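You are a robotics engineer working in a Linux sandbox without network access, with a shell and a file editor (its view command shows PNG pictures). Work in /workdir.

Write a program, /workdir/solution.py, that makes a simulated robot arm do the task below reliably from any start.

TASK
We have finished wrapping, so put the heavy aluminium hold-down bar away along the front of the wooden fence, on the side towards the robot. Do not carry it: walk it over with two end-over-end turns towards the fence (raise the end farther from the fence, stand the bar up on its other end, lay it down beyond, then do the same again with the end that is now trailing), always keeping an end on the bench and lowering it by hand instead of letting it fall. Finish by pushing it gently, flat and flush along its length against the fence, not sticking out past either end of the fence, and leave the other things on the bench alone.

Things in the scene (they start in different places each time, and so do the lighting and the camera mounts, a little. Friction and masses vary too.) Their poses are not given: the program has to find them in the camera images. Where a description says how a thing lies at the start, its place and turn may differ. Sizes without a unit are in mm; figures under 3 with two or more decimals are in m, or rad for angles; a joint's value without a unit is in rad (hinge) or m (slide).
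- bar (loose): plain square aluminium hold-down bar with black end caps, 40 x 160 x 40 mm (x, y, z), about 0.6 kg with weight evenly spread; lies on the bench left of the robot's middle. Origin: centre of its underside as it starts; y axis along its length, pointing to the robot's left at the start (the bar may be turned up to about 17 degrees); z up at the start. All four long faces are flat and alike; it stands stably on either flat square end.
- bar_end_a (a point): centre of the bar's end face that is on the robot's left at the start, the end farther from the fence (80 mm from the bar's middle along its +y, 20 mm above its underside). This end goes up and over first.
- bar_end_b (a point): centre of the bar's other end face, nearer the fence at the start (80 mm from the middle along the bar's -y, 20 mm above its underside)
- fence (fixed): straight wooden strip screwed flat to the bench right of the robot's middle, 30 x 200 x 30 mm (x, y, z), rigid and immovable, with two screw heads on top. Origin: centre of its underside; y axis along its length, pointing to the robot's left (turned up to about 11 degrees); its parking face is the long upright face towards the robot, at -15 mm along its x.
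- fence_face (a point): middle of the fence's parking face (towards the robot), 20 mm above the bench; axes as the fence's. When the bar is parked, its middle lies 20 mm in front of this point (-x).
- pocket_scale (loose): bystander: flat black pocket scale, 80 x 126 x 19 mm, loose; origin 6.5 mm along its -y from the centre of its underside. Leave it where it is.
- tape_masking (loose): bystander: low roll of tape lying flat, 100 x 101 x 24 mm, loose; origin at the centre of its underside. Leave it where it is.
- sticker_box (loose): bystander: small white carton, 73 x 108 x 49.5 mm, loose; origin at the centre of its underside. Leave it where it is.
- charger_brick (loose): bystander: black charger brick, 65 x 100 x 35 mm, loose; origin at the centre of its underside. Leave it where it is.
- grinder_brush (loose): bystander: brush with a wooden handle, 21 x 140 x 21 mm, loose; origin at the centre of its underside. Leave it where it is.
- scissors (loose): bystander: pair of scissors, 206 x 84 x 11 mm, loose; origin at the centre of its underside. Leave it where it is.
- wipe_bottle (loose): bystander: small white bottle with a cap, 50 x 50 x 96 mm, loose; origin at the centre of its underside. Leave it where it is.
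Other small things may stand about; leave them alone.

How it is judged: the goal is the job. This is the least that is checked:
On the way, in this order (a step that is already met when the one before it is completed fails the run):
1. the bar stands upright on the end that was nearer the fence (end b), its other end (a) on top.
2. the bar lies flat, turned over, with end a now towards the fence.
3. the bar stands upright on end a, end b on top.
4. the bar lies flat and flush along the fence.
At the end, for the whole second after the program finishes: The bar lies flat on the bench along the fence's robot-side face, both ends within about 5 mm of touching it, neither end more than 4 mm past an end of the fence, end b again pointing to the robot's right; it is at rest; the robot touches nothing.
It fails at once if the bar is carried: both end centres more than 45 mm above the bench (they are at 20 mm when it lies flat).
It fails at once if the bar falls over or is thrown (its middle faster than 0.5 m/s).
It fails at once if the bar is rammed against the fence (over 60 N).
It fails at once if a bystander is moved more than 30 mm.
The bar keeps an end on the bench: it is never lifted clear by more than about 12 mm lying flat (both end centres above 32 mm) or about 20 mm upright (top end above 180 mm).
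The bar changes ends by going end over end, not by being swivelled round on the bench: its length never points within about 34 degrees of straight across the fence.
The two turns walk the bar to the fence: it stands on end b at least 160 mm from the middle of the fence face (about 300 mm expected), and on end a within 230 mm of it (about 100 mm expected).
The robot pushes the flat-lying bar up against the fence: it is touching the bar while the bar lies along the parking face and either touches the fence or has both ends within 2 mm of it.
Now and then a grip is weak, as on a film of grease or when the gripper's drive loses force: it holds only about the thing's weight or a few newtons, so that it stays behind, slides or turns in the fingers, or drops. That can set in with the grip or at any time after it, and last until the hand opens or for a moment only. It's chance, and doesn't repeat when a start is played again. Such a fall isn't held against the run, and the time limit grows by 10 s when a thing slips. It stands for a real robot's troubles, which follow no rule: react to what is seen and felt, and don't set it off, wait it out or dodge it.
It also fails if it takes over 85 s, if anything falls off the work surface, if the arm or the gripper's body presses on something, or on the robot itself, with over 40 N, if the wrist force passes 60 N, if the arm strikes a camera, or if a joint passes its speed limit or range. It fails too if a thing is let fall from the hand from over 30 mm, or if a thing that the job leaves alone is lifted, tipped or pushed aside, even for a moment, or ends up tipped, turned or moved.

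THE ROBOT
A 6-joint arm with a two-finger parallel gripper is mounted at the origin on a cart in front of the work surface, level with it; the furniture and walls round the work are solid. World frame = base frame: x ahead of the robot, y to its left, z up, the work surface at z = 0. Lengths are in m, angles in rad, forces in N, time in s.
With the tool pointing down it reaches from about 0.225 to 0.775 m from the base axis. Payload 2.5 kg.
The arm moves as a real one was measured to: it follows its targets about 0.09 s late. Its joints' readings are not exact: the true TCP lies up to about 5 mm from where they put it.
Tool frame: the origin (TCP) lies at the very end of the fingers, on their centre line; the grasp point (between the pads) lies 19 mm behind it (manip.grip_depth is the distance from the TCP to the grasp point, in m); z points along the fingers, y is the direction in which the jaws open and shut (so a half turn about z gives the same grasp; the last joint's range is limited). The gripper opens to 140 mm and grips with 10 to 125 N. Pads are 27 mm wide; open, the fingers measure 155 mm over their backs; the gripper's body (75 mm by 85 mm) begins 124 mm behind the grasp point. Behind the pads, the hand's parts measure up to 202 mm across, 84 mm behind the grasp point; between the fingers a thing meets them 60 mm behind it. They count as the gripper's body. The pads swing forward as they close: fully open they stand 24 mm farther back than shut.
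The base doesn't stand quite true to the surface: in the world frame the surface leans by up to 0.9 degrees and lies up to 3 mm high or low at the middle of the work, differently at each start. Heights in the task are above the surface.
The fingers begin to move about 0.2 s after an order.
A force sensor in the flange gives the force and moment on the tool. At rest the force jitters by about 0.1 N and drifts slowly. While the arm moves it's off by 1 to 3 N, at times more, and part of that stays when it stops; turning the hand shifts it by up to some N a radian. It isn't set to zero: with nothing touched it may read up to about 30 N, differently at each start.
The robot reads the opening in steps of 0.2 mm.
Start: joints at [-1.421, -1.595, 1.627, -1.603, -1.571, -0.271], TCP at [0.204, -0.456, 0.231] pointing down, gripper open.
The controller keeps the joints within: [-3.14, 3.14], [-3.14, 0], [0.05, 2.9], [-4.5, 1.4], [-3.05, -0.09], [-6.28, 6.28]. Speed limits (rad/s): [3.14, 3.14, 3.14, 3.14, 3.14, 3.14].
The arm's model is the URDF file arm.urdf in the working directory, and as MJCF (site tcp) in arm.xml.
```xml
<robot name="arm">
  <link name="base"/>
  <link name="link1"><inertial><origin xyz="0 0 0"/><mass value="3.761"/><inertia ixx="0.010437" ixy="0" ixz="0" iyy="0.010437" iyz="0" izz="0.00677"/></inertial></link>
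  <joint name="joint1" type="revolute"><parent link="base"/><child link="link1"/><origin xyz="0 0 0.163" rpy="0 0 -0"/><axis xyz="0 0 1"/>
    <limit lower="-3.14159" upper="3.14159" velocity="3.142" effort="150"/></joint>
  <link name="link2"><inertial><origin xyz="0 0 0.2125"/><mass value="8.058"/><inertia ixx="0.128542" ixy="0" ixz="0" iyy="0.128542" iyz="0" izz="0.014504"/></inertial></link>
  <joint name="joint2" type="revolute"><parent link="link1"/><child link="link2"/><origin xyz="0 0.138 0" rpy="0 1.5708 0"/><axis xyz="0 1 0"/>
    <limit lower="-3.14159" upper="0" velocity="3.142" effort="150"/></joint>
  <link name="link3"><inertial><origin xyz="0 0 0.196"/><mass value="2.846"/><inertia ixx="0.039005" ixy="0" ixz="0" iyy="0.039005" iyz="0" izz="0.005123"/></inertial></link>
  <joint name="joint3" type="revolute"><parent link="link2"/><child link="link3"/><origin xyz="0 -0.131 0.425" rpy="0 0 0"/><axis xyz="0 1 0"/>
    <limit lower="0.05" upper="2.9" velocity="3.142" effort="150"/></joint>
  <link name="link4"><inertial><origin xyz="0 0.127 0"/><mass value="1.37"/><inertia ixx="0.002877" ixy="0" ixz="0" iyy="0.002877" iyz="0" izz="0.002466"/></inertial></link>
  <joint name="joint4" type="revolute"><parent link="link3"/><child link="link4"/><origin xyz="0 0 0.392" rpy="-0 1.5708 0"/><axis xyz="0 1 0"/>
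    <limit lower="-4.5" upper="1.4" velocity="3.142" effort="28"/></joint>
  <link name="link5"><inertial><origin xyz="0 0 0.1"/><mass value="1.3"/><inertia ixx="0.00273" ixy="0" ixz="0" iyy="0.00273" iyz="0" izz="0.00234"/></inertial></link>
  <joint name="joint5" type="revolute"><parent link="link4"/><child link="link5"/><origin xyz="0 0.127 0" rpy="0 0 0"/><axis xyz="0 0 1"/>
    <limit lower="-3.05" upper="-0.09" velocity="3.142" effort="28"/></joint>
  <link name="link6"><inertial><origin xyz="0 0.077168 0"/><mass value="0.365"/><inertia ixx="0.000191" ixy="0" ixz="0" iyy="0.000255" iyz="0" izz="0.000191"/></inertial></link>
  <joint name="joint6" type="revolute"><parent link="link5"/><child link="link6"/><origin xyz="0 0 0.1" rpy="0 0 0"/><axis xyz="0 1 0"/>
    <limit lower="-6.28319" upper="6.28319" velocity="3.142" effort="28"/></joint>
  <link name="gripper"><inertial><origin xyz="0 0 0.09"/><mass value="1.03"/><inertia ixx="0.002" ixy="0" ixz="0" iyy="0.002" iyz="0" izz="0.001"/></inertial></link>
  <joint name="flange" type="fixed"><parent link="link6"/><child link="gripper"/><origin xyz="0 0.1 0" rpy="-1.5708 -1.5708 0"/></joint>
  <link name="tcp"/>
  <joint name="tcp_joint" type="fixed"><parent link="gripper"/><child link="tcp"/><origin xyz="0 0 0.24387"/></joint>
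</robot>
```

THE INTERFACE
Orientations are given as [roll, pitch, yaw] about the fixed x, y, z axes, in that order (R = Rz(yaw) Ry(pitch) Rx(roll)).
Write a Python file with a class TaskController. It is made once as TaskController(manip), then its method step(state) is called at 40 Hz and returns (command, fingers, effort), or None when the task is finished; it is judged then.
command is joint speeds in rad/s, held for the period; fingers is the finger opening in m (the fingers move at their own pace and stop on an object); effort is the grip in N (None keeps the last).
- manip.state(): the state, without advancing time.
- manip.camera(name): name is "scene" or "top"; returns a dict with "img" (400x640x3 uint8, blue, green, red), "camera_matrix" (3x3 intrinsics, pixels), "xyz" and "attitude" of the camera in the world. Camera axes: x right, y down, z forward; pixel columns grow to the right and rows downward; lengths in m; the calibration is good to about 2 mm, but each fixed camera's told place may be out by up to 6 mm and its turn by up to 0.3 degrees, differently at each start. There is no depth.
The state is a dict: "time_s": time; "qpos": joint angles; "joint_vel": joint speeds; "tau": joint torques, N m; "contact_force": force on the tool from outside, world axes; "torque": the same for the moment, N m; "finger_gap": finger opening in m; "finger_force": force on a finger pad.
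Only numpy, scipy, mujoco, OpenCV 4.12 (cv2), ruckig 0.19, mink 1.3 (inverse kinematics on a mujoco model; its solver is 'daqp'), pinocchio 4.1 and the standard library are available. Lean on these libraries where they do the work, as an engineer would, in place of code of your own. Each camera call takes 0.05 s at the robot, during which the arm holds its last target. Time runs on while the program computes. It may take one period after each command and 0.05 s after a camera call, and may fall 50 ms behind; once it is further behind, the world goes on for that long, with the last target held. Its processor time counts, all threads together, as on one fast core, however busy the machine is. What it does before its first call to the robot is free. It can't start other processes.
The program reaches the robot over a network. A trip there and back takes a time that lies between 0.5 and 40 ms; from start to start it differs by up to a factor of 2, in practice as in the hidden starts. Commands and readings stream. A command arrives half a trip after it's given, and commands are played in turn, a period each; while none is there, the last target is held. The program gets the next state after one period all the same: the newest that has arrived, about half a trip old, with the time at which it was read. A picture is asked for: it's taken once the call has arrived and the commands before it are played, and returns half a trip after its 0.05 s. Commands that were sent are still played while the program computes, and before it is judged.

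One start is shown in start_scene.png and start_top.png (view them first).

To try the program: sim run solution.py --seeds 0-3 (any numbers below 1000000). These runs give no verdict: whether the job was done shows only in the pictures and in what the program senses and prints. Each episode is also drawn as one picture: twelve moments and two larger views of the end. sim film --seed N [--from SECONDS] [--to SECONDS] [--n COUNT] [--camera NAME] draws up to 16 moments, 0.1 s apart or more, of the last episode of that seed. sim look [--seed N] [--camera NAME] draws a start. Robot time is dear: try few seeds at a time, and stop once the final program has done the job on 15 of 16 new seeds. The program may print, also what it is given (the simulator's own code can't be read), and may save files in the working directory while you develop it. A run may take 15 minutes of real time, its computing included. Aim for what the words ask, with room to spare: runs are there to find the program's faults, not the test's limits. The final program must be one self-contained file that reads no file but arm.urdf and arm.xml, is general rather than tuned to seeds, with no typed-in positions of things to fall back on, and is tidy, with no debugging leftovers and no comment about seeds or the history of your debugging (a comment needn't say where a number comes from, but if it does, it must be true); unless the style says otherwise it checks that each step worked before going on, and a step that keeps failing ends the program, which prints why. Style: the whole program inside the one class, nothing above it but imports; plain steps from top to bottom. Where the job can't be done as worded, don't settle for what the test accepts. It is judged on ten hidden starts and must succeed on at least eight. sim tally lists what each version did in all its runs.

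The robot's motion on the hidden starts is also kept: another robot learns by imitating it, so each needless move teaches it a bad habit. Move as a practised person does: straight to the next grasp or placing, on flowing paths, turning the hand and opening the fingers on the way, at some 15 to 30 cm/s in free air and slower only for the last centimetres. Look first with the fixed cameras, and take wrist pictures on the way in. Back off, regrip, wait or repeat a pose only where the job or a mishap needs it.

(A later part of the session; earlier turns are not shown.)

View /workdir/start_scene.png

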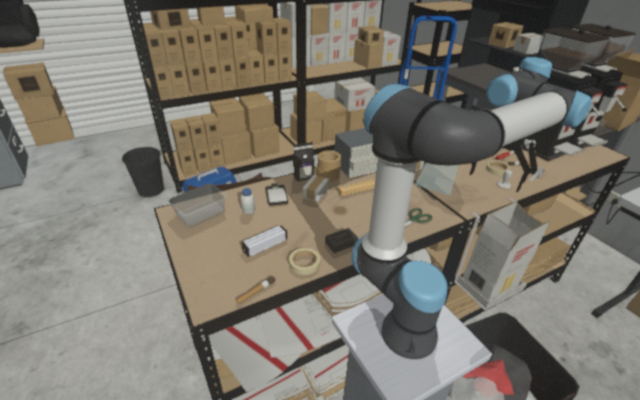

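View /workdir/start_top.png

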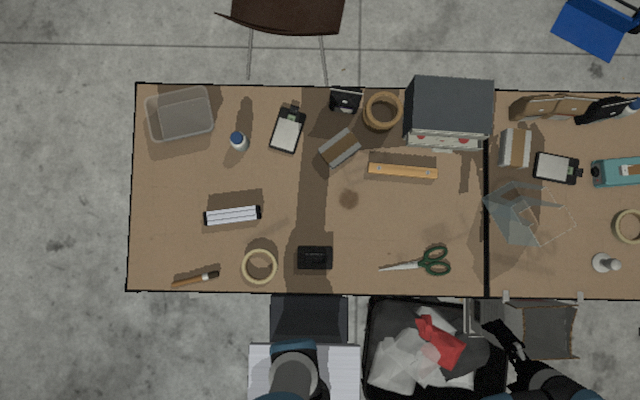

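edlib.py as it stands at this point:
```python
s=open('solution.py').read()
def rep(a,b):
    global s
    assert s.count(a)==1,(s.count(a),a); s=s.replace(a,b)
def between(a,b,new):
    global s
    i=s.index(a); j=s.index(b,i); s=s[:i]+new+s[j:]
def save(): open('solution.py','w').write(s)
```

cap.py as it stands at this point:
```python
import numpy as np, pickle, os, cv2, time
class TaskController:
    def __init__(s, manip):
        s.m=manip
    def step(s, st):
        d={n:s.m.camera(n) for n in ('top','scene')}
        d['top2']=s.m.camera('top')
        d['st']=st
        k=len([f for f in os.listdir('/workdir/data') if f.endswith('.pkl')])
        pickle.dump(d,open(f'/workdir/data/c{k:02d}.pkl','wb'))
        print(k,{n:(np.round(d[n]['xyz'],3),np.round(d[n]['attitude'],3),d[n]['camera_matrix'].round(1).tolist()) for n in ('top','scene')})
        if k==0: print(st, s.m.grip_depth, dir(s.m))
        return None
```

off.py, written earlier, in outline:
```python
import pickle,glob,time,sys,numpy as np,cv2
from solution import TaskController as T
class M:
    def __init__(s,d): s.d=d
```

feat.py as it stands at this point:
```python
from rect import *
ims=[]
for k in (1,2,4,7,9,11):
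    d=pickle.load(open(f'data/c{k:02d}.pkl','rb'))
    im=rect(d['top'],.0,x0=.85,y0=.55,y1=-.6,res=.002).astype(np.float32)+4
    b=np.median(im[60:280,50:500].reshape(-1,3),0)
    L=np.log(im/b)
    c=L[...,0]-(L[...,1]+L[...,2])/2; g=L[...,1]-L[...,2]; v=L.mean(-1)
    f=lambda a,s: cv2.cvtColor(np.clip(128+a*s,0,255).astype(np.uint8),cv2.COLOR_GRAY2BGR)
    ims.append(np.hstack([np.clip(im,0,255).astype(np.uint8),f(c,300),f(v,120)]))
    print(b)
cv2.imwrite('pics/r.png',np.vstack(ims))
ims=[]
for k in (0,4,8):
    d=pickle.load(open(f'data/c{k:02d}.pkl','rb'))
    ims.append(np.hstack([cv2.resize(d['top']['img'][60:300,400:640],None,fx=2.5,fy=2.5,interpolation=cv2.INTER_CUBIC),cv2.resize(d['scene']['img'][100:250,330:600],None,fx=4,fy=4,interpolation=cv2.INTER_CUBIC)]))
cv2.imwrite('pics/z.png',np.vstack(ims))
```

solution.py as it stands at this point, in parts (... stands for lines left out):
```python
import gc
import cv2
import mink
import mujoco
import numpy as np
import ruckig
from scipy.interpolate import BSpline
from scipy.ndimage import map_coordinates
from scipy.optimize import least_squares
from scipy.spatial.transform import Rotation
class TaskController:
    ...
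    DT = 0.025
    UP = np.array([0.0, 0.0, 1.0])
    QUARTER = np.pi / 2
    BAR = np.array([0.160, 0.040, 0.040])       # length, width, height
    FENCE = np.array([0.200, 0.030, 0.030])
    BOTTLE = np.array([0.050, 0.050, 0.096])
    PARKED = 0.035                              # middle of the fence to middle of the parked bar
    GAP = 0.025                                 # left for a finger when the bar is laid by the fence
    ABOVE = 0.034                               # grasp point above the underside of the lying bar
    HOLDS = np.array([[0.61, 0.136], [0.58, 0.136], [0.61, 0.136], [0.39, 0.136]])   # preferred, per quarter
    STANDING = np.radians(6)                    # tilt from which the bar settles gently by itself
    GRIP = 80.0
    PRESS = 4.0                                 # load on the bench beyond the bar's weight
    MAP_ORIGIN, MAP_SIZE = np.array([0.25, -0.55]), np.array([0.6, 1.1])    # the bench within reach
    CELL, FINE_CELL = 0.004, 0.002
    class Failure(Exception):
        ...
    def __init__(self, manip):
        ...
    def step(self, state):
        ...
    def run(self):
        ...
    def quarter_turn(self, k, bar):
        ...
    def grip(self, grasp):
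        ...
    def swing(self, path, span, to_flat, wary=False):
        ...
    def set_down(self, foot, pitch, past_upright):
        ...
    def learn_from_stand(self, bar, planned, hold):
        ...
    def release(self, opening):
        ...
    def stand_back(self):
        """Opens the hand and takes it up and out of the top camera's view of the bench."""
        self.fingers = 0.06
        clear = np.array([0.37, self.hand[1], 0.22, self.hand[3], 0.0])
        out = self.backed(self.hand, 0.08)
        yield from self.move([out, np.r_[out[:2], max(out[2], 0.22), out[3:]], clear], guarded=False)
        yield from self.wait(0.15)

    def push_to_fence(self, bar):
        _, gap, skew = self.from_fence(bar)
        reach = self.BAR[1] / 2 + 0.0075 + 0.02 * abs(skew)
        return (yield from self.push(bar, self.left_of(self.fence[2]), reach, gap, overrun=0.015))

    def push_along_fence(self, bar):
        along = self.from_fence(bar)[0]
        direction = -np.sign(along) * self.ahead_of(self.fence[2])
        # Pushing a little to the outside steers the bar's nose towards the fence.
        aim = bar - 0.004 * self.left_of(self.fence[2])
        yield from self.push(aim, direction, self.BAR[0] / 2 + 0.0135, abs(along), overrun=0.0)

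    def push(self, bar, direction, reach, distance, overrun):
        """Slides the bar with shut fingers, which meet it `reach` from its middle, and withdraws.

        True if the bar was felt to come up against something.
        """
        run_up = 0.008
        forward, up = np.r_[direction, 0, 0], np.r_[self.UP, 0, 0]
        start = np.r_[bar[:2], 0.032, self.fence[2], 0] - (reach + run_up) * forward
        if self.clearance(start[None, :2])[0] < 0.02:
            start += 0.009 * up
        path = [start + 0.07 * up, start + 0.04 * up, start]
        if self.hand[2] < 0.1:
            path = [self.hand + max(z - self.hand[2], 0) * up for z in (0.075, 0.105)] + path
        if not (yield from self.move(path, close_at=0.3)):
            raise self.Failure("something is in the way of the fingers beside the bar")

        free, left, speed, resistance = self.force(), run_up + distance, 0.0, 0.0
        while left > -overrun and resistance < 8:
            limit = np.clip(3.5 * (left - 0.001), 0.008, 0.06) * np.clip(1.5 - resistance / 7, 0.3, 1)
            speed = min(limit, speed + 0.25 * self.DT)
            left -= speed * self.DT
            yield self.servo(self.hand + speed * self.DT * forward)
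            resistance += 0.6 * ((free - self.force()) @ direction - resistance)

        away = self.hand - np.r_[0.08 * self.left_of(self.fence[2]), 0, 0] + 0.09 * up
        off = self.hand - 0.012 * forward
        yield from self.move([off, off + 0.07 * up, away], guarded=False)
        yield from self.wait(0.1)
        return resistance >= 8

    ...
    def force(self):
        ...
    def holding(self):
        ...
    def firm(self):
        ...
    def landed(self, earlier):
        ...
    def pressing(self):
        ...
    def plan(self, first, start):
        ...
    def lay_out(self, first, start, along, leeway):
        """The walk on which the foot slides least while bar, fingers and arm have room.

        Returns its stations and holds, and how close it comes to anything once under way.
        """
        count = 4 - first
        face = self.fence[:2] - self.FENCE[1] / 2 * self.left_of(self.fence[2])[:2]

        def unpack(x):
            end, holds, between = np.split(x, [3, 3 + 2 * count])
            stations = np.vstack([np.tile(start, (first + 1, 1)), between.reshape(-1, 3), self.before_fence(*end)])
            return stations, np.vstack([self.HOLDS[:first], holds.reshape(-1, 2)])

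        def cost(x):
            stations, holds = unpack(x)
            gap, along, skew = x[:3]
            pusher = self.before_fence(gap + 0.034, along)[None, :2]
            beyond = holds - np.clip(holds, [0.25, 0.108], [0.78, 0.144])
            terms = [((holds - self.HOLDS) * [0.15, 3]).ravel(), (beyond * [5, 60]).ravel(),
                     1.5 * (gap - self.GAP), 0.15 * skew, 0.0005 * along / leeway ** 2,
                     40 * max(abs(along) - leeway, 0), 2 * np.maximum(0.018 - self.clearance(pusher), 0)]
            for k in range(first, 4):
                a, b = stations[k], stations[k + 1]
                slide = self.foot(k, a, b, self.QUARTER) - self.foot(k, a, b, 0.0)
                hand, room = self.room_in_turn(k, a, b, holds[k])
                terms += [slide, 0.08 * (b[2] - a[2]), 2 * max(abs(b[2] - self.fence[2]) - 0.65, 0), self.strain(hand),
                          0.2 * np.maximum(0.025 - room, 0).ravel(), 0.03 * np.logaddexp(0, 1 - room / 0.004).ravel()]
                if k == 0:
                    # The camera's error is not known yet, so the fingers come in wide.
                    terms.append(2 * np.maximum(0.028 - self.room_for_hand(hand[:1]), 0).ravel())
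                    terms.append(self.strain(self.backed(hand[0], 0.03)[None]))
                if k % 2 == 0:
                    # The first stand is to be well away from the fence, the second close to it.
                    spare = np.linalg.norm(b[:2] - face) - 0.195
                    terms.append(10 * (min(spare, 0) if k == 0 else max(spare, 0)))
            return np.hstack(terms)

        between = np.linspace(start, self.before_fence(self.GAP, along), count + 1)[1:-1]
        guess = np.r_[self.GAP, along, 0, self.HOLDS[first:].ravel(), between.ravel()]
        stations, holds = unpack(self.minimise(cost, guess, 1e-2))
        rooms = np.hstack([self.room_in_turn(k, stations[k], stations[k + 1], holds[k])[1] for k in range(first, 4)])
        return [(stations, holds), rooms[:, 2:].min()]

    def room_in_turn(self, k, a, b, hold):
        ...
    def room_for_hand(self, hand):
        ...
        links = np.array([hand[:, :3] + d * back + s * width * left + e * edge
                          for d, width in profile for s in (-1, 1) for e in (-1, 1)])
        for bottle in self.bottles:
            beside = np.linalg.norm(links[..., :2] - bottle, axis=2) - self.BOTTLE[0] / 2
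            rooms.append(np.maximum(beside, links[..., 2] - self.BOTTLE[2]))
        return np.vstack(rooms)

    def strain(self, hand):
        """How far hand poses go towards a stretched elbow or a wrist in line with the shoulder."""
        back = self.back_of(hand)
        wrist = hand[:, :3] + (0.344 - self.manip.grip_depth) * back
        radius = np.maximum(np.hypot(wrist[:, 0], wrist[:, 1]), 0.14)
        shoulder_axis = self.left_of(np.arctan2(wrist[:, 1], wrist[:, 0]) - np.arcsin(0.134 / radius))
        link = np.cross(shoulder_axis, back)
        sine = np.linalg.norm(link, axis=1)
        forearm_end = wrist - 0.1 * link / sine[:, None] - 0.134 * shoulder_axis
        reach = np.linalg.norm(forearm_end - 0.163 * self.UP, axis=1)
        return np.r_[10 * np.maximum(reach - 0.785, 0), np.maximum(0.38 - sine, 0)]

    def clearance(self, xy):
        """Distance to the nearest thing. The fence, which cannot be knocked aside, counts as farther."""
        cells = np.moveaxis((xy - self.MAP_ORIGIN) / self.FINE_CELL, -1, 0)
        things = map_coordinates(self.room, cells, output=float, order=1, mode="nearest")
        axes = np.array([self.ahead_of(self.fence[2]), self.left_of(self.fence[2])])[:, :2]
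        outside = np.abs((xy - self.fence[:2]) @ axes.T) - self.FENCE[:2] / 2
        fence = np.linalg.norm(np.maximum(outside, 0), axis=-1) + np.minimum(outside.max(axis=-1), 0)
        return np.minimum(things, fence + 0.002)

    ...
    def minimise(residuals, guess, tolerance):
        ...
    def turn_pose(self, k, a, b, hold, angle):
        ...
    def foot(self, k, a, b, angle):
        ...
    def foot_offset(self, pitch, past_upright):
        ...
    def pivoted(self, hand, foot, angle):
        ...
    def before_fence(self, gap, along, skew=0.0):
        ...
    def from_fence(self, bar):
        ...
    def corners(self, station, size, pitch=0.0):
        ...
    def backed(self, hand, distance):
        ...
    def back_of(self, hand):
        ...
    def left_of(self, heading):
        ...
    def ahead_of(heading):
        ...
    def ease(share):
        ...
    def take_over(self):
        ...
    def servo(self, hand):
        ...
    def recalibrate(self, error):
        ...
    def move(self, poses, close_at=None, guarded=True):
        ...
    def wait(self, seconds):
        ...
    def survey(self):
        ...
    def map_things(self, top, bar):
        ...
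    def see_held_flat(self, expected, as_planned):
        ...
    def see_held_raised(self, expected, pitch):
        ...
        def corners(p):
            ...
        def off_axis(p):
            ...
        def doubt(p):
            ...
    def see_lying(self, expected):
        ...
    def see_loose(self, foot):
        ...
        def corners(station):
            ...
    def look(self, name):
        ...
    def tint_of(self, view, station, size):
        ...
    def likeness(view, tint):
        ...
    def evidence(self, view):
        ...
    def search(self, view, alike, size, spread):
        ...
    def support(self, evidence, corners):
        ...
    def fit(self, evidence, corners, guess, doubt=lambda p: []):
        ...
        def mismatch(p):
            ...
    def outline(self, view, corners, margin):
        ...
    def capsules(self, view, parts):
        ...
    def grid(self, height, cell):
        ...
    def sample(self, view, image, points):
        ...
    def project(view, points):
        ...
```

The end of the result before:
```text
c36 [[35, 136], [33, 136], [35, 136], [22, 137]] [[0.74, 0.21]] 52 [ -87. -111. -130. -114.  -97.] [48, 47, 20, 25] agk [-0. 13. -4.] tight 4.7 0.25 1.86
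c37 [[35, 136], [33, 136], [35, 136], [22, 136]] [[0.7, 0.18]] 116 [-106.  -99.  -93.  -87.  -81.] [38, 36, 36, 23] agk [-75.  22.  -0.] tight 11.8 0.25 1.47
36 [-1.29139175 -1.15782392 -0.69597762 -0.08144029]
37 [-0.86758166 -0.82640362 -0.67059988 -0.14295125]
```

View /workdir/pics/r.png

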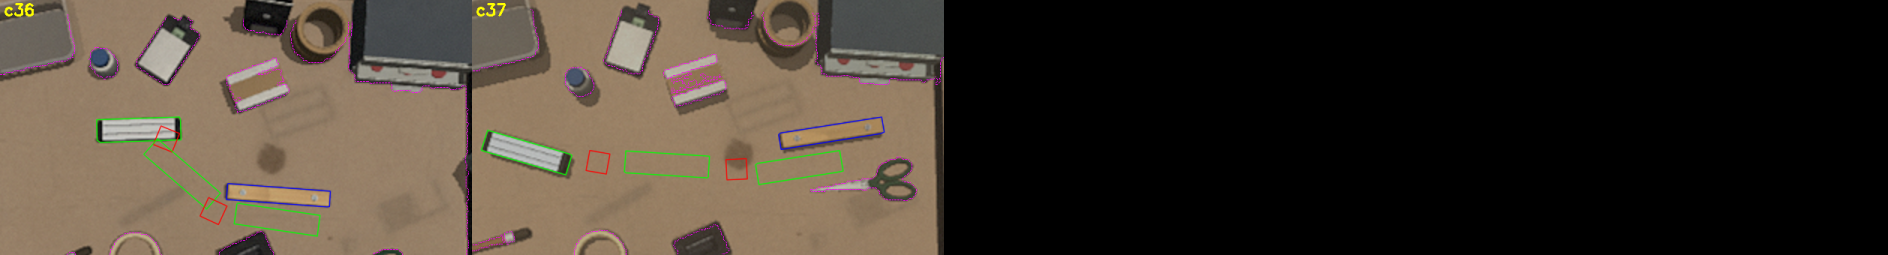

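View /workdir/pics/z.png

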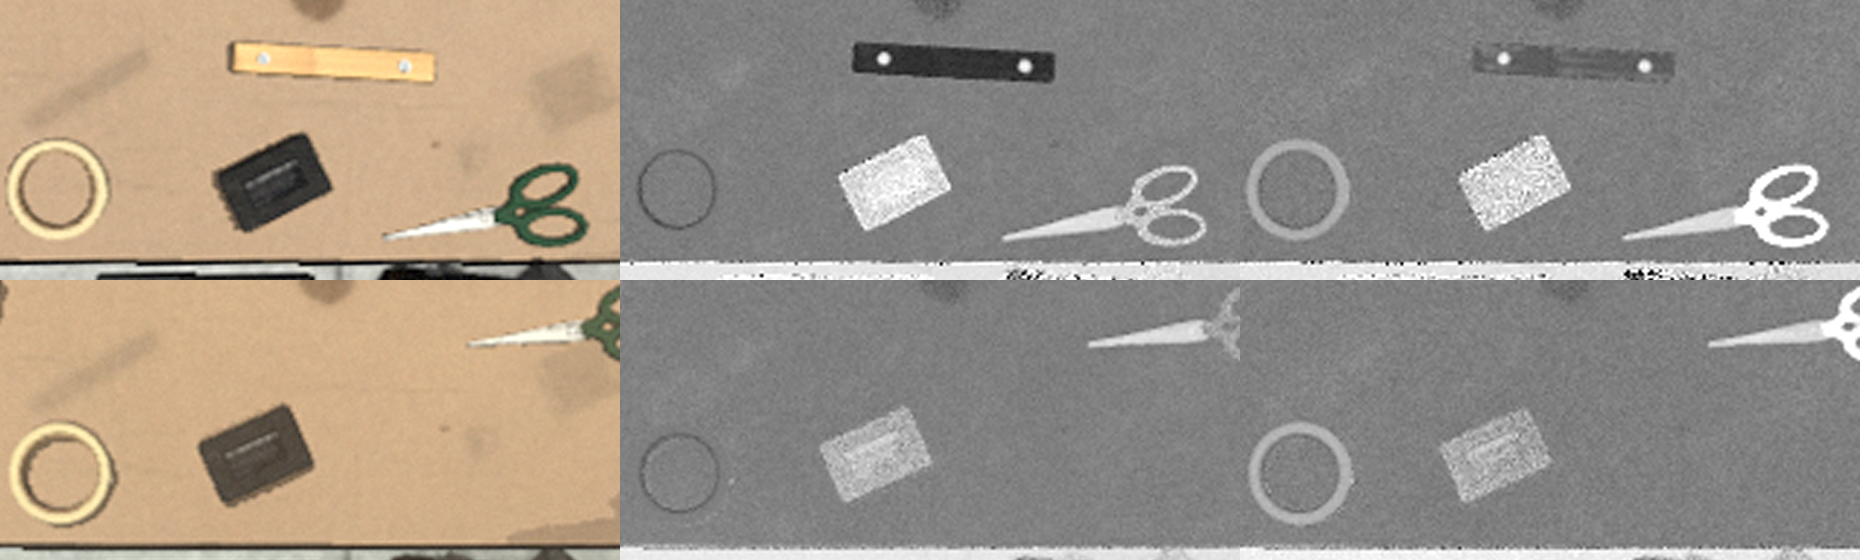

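```bash
cd /workdir; cat > ed.py <<'E'
from edlib import *
between("    def push_to_fence(","        path = [start + 0.07",'''    def push_to_fence(self, bar):
        spot, room = self.spot_beside(bar)
        to_go = self.from_fence(np.r_[spot, 0])[1] - self.BAR[1] / 2 - self.FINGERS[1] / 2
        return (yield from self.push(spot, room, self.left_of(self.fence[2]), to_go, overrun=0.015))

    def push_along_fence(self, bar):
        spot, room = self.spot_behind(bar)
        along = self.from_fence(bar)[0]
        direction = -np.sign(along) * self.ahead_of(self.fence[2])
        yield from self.push(spot, room, direction, self.RUN_UP + abs(along), overrun=0.0)

    def push(self, spot, room, direction, to_go, overrun):
        """Brings the shut fingers down at a spot, slides the bar with them and withdraws.

        True if the bar was felt to come up against something.
        """
        forward, up = np.r_[direction, 0, 0], np.r_[self.UP, 0, 0]
        start = np.r_[spot, 0.032 if room > 0.008 else 0.041, self.fence[2], 0]     # higher clears flat things
''')
rep("free, left, speed, resistance = self.force(), run_up + distance, 0.0, 0.0","free, speed, resistance = self.force(), 0.0, 0.0")
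rep("while left > -overrun","while to_go > -overrun")
rep("3.5 * (left - 0.001)","3.5 * (to_go - 0.001)")
rep("left -= speed","to_go -= speed")
rep("""    PARKED =""","""    FINGERS = np.array([0.027, 0.015])          # footprint of the shut fingertips
    RUN_UP = 0.007                              # between fingers and bar before a push
    PARKED =""")
rep('''    def strain(self''','''    def spot_beside(self, bar):
        """Where to start a push towards the fence, as near the bar's middle as other things allow."""
        along, _, skew = self.from_fence(bar)
        offsets = np.arange(-0.06, 0.061, 0.005)
        offsets = offsets[np.abs(along + offsets) <= max(0.08, abs(along) - 0.05)]
        reach = (self.BAR[1] + self.FINGERS[1] + self.FINGERS[0] * abs(skew)) / 2 + self.RUN_UP
        spots = bar[:2] + np.outer(offsets, self.ahead_of(bar[2])[:2]) - reach * self.left_of(bar[2])[:2]
        rooms = self.room_for_box(spots, self.FINGERS)
        best = np.argmax(np.minimum(rooms, 0.012) - 0.1 * np.abs(offsets))
        return spots[best], rooms[best]

    def spot_behind(self, bar):
        """Where to start a push along the fence: a little to the outside, to steer the bar inwards."""
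        reach = np.sign(self.from_fence(bar)[0]) * ((self.BAR[0] + self.FINGERS[0]) / 2 + self.RUN_UP)
        spot = (bar + reach * self.ahead_of(bar[2]) - 0.004 * self.left_of(bar[2]))[:2]
        return spot, self.room_for_box(spot[None], self.FINGERS)[0]

    def room_for_box(self, middles, size):
        """Room between loose things and footprints of this size laid parallel to the fence."""
        axes = np.array([self.ahead_of(self.fence[2]), self.left_of(self.fence[2])])[:, :2]
        shares = np.array([(a, b) for a in np.linspace(-0.5, 0.5, 9) for b in (-0.5, 0, 0.5)])
        return self.from_things(middles[:, None] + shares * size @ axes).min(axis=1)

    def strain(self''')
rep('''        cells = np.moveaxis((xy - self.MAP_ORIGIN) / self.FINE_CELL, -1, 0)
        things = map_coordinates(self.room, cells, output=float, order=1, mode="nearest")
''','')
rep('''        return np.minimum(things, fence + 0.002)
''','''        return np.minimum(self.from_things(xy), fence + 0.002)

    def from_things(self, xy):
        cells = np.moveaxis((xy - self.MAP_ORIGIN) / self.FINE_CELL, -1, 0)
        return map_coordinates(self.room, cells, output=float, order=1, mode="nearest")
''')
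rep('''            pusher = self.before_fence(gap + 0.034, along)[None, :2]
''','')
rep("2 * np.maximum(0.018 - self.clearance(pusher), 0)]","4 * max(0.01 - self.spot_beside(stations[4])[1], 0)]")
rep('''        return [(stations, holds), rooms[:, 2:].min()]''','''        tightest = min(rooms[:, 2:].min(), self.spot_beside(stations[4])[1])
        if along:
            at_fence = self.before_fence(0.0, self.from_fence(stations[4])[0])
            sliding = self.room_for_box(at_fence[None, :2], self.BAR[:2])[0]
            tightest = min(tightest, sliding, self.spot_behind(at_fence)[1])
        return [(stations, holds), tightest]''')
save()
E
python ed.py; sim run cap.py --seeds 200-259 | grep -c ran
cat > audit.py <<'E'
from off import *
ims=[]
for f in sorted(glob.glob('data/c*.pkl')):
    d=pickle.load(open(f,'rb')); c=T(M(d)); c.state=d['st']; c.take_over()
    try: bar=c.survey()
    except Exception as e: print(f,'FAIL',e); continue
    c.plan(0,bar); S,H=c.route,c.holds
    r=[c.room_in_turn(k,S[k],S[k+1],H[k])[1] for k in range(4)]
    tb=min(x[:13].min() for x in r); th=min(x[13:].min() for x in r); spot,room=c.spot_beside(S[4]); off=(spot-S[4][:2])@c.ahead_of(S[4][2])[:2]
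    al=c.from_fence(S[4]); last=c.spot_beside(c.before_fence(0,0))[1]
    if min(tb,th,room)<.0095 or abs(al[0])>.012 or len(c.bottles)!=1 or abs(off)>.002:
        print(f[5:8],bar.round(2),c.fence.round(2),'bar %.0f hand %.0f push %.0f off %.0f last %.0f'%tuple(1e3*np.array([tb,th,room,off,last])),'agk',(np.array(al)*[1e3,1e3,57]).round(),len(c.bottles),(H*[57,1e3]).round().astype(int).tolist())
        v=c.look('top'); im=cv2.resize(d['top']['img'],None,fx=2,fy=2,interpolation=cv2.INTER_CUBIC); P=lambda p:((c.project(v,p)*2+.5)*16).round().astype(np.int32)
        for k in range(5): cv2.polylines(im,[cv2.convexHull(P(c.corners(S[k],c.BAR if k%2==0 else np.array([.04,.04,.001]))))],True,(0,255,0) if k%2==0 else (0,0,255),1,cv2.LINE_AA,4)
        cv2.polylines(im,[cv2.convexHull(P(c.corners(np.r_[spot,c.fence[2]],np.r_[c.FINGERS,.001])))],True,(255,0,0),1,cv2.LINE_AA,4)
        im=im[230:570,360:990].copy(); cv2.putText(im,f[5:8],(5,20),0,.7,(0,255,255),2); ims.append(im)
while len(ims)%3: ims.append(ims[0]*0)
cv2.imwrite('pics/r.png',np.vstack([np.hstack(ims[i:i+3]) for i in range(0,len(ims),3)]))
E
python audit.py; ls data | wc -l
```

View /workdir/pics/r.png

```text
60
c14 [ 0.45  0.26 -1.84] [ 0.5  -0.17 -1.63] bar 4 hand 10 push 65 off -0 last 70 agk [ 1. 15. -7.] 1 [[35, 136], [33, 136], [35, 136], [22, 136]]
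c16 [ 0.51  0.09 -1.65] [ 0.48 -0.28 -1.53] bar 9 hand 6 push 8 off -0 last 13 agk [-74.  19.   2.] 1 [[35, 136], [33, 136], [35, 136], [22, 132]]
c23 [ 0.63  0.21 -1.49] [ 0.66 -0.26 -1.44] bar 21 hand 7 push 143 off -0 last 117 agk [-1. 25. -2.] 1 [[40, 143], [33, 136], [35, 136], [22, 136]]
c35 [ 0.45  0.22 -1.3 ] [ 0.49 -0.22 -1.41] bar 8 hand 6 push 13 off -55 last 12 agk [-0. 14. -3.] 1 [[35, 136], [33, 136], [35, 136], [22, 138]]
c36 [ 0.62  0.14 -1.51] [ 0.5  -0.13 -1.62] bar 5 hand 6 push 14 off 20 last 14 agk [-0. 13. -4.] 1 [[35, 136], [33, 136], [35, 136], [22, 137]]
c37 [ 0.57  0.28 -1.85] [ 0.61 -0.31 -1.41] bar 7 hand 8 push 10 off -60 last 21 agk [-4. 18. -4.] 1 [[35, 136], [33, 136], [35, 136], [22, 134]]
c53 [ 0.58  0.2  -1.36] [ 0.5  -0.29 -1.54] bar 16 hand 7 push 25 off -0 last 45 agk [-1. 20. -1.] 1 [[35, 136], [33, 136], [35, 136], [22, 136]]
c66 [ 0.47  0.31 -1.69] [ 0.5  -0.29 -1.63] bar 13 hand 11 push 13 off -0 last 20 agk [-75.  22.  -0.] 1 [[35, 136], [33, 136], [35, 136], [22, 136]]
c70 [ 0.55  0.12 -1.71] [ 0.59 -0.22 -1.62] bar 5 hand 5 push 22 off -0 last 25 agk [ 2. 12. -5.] 1 [[35, 136], [33, 133], [35, 136], [22, 137]]
c82 [ 0.48  0.14 -1.48] [ 0.53 -0.28 -1.71] bar 17 hand 13 push 40 off 0 last 52 agk [-22.  25.  -1.] 1 [[35, 136], [33, 136], [35, 136], [22, 136]]
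98
```

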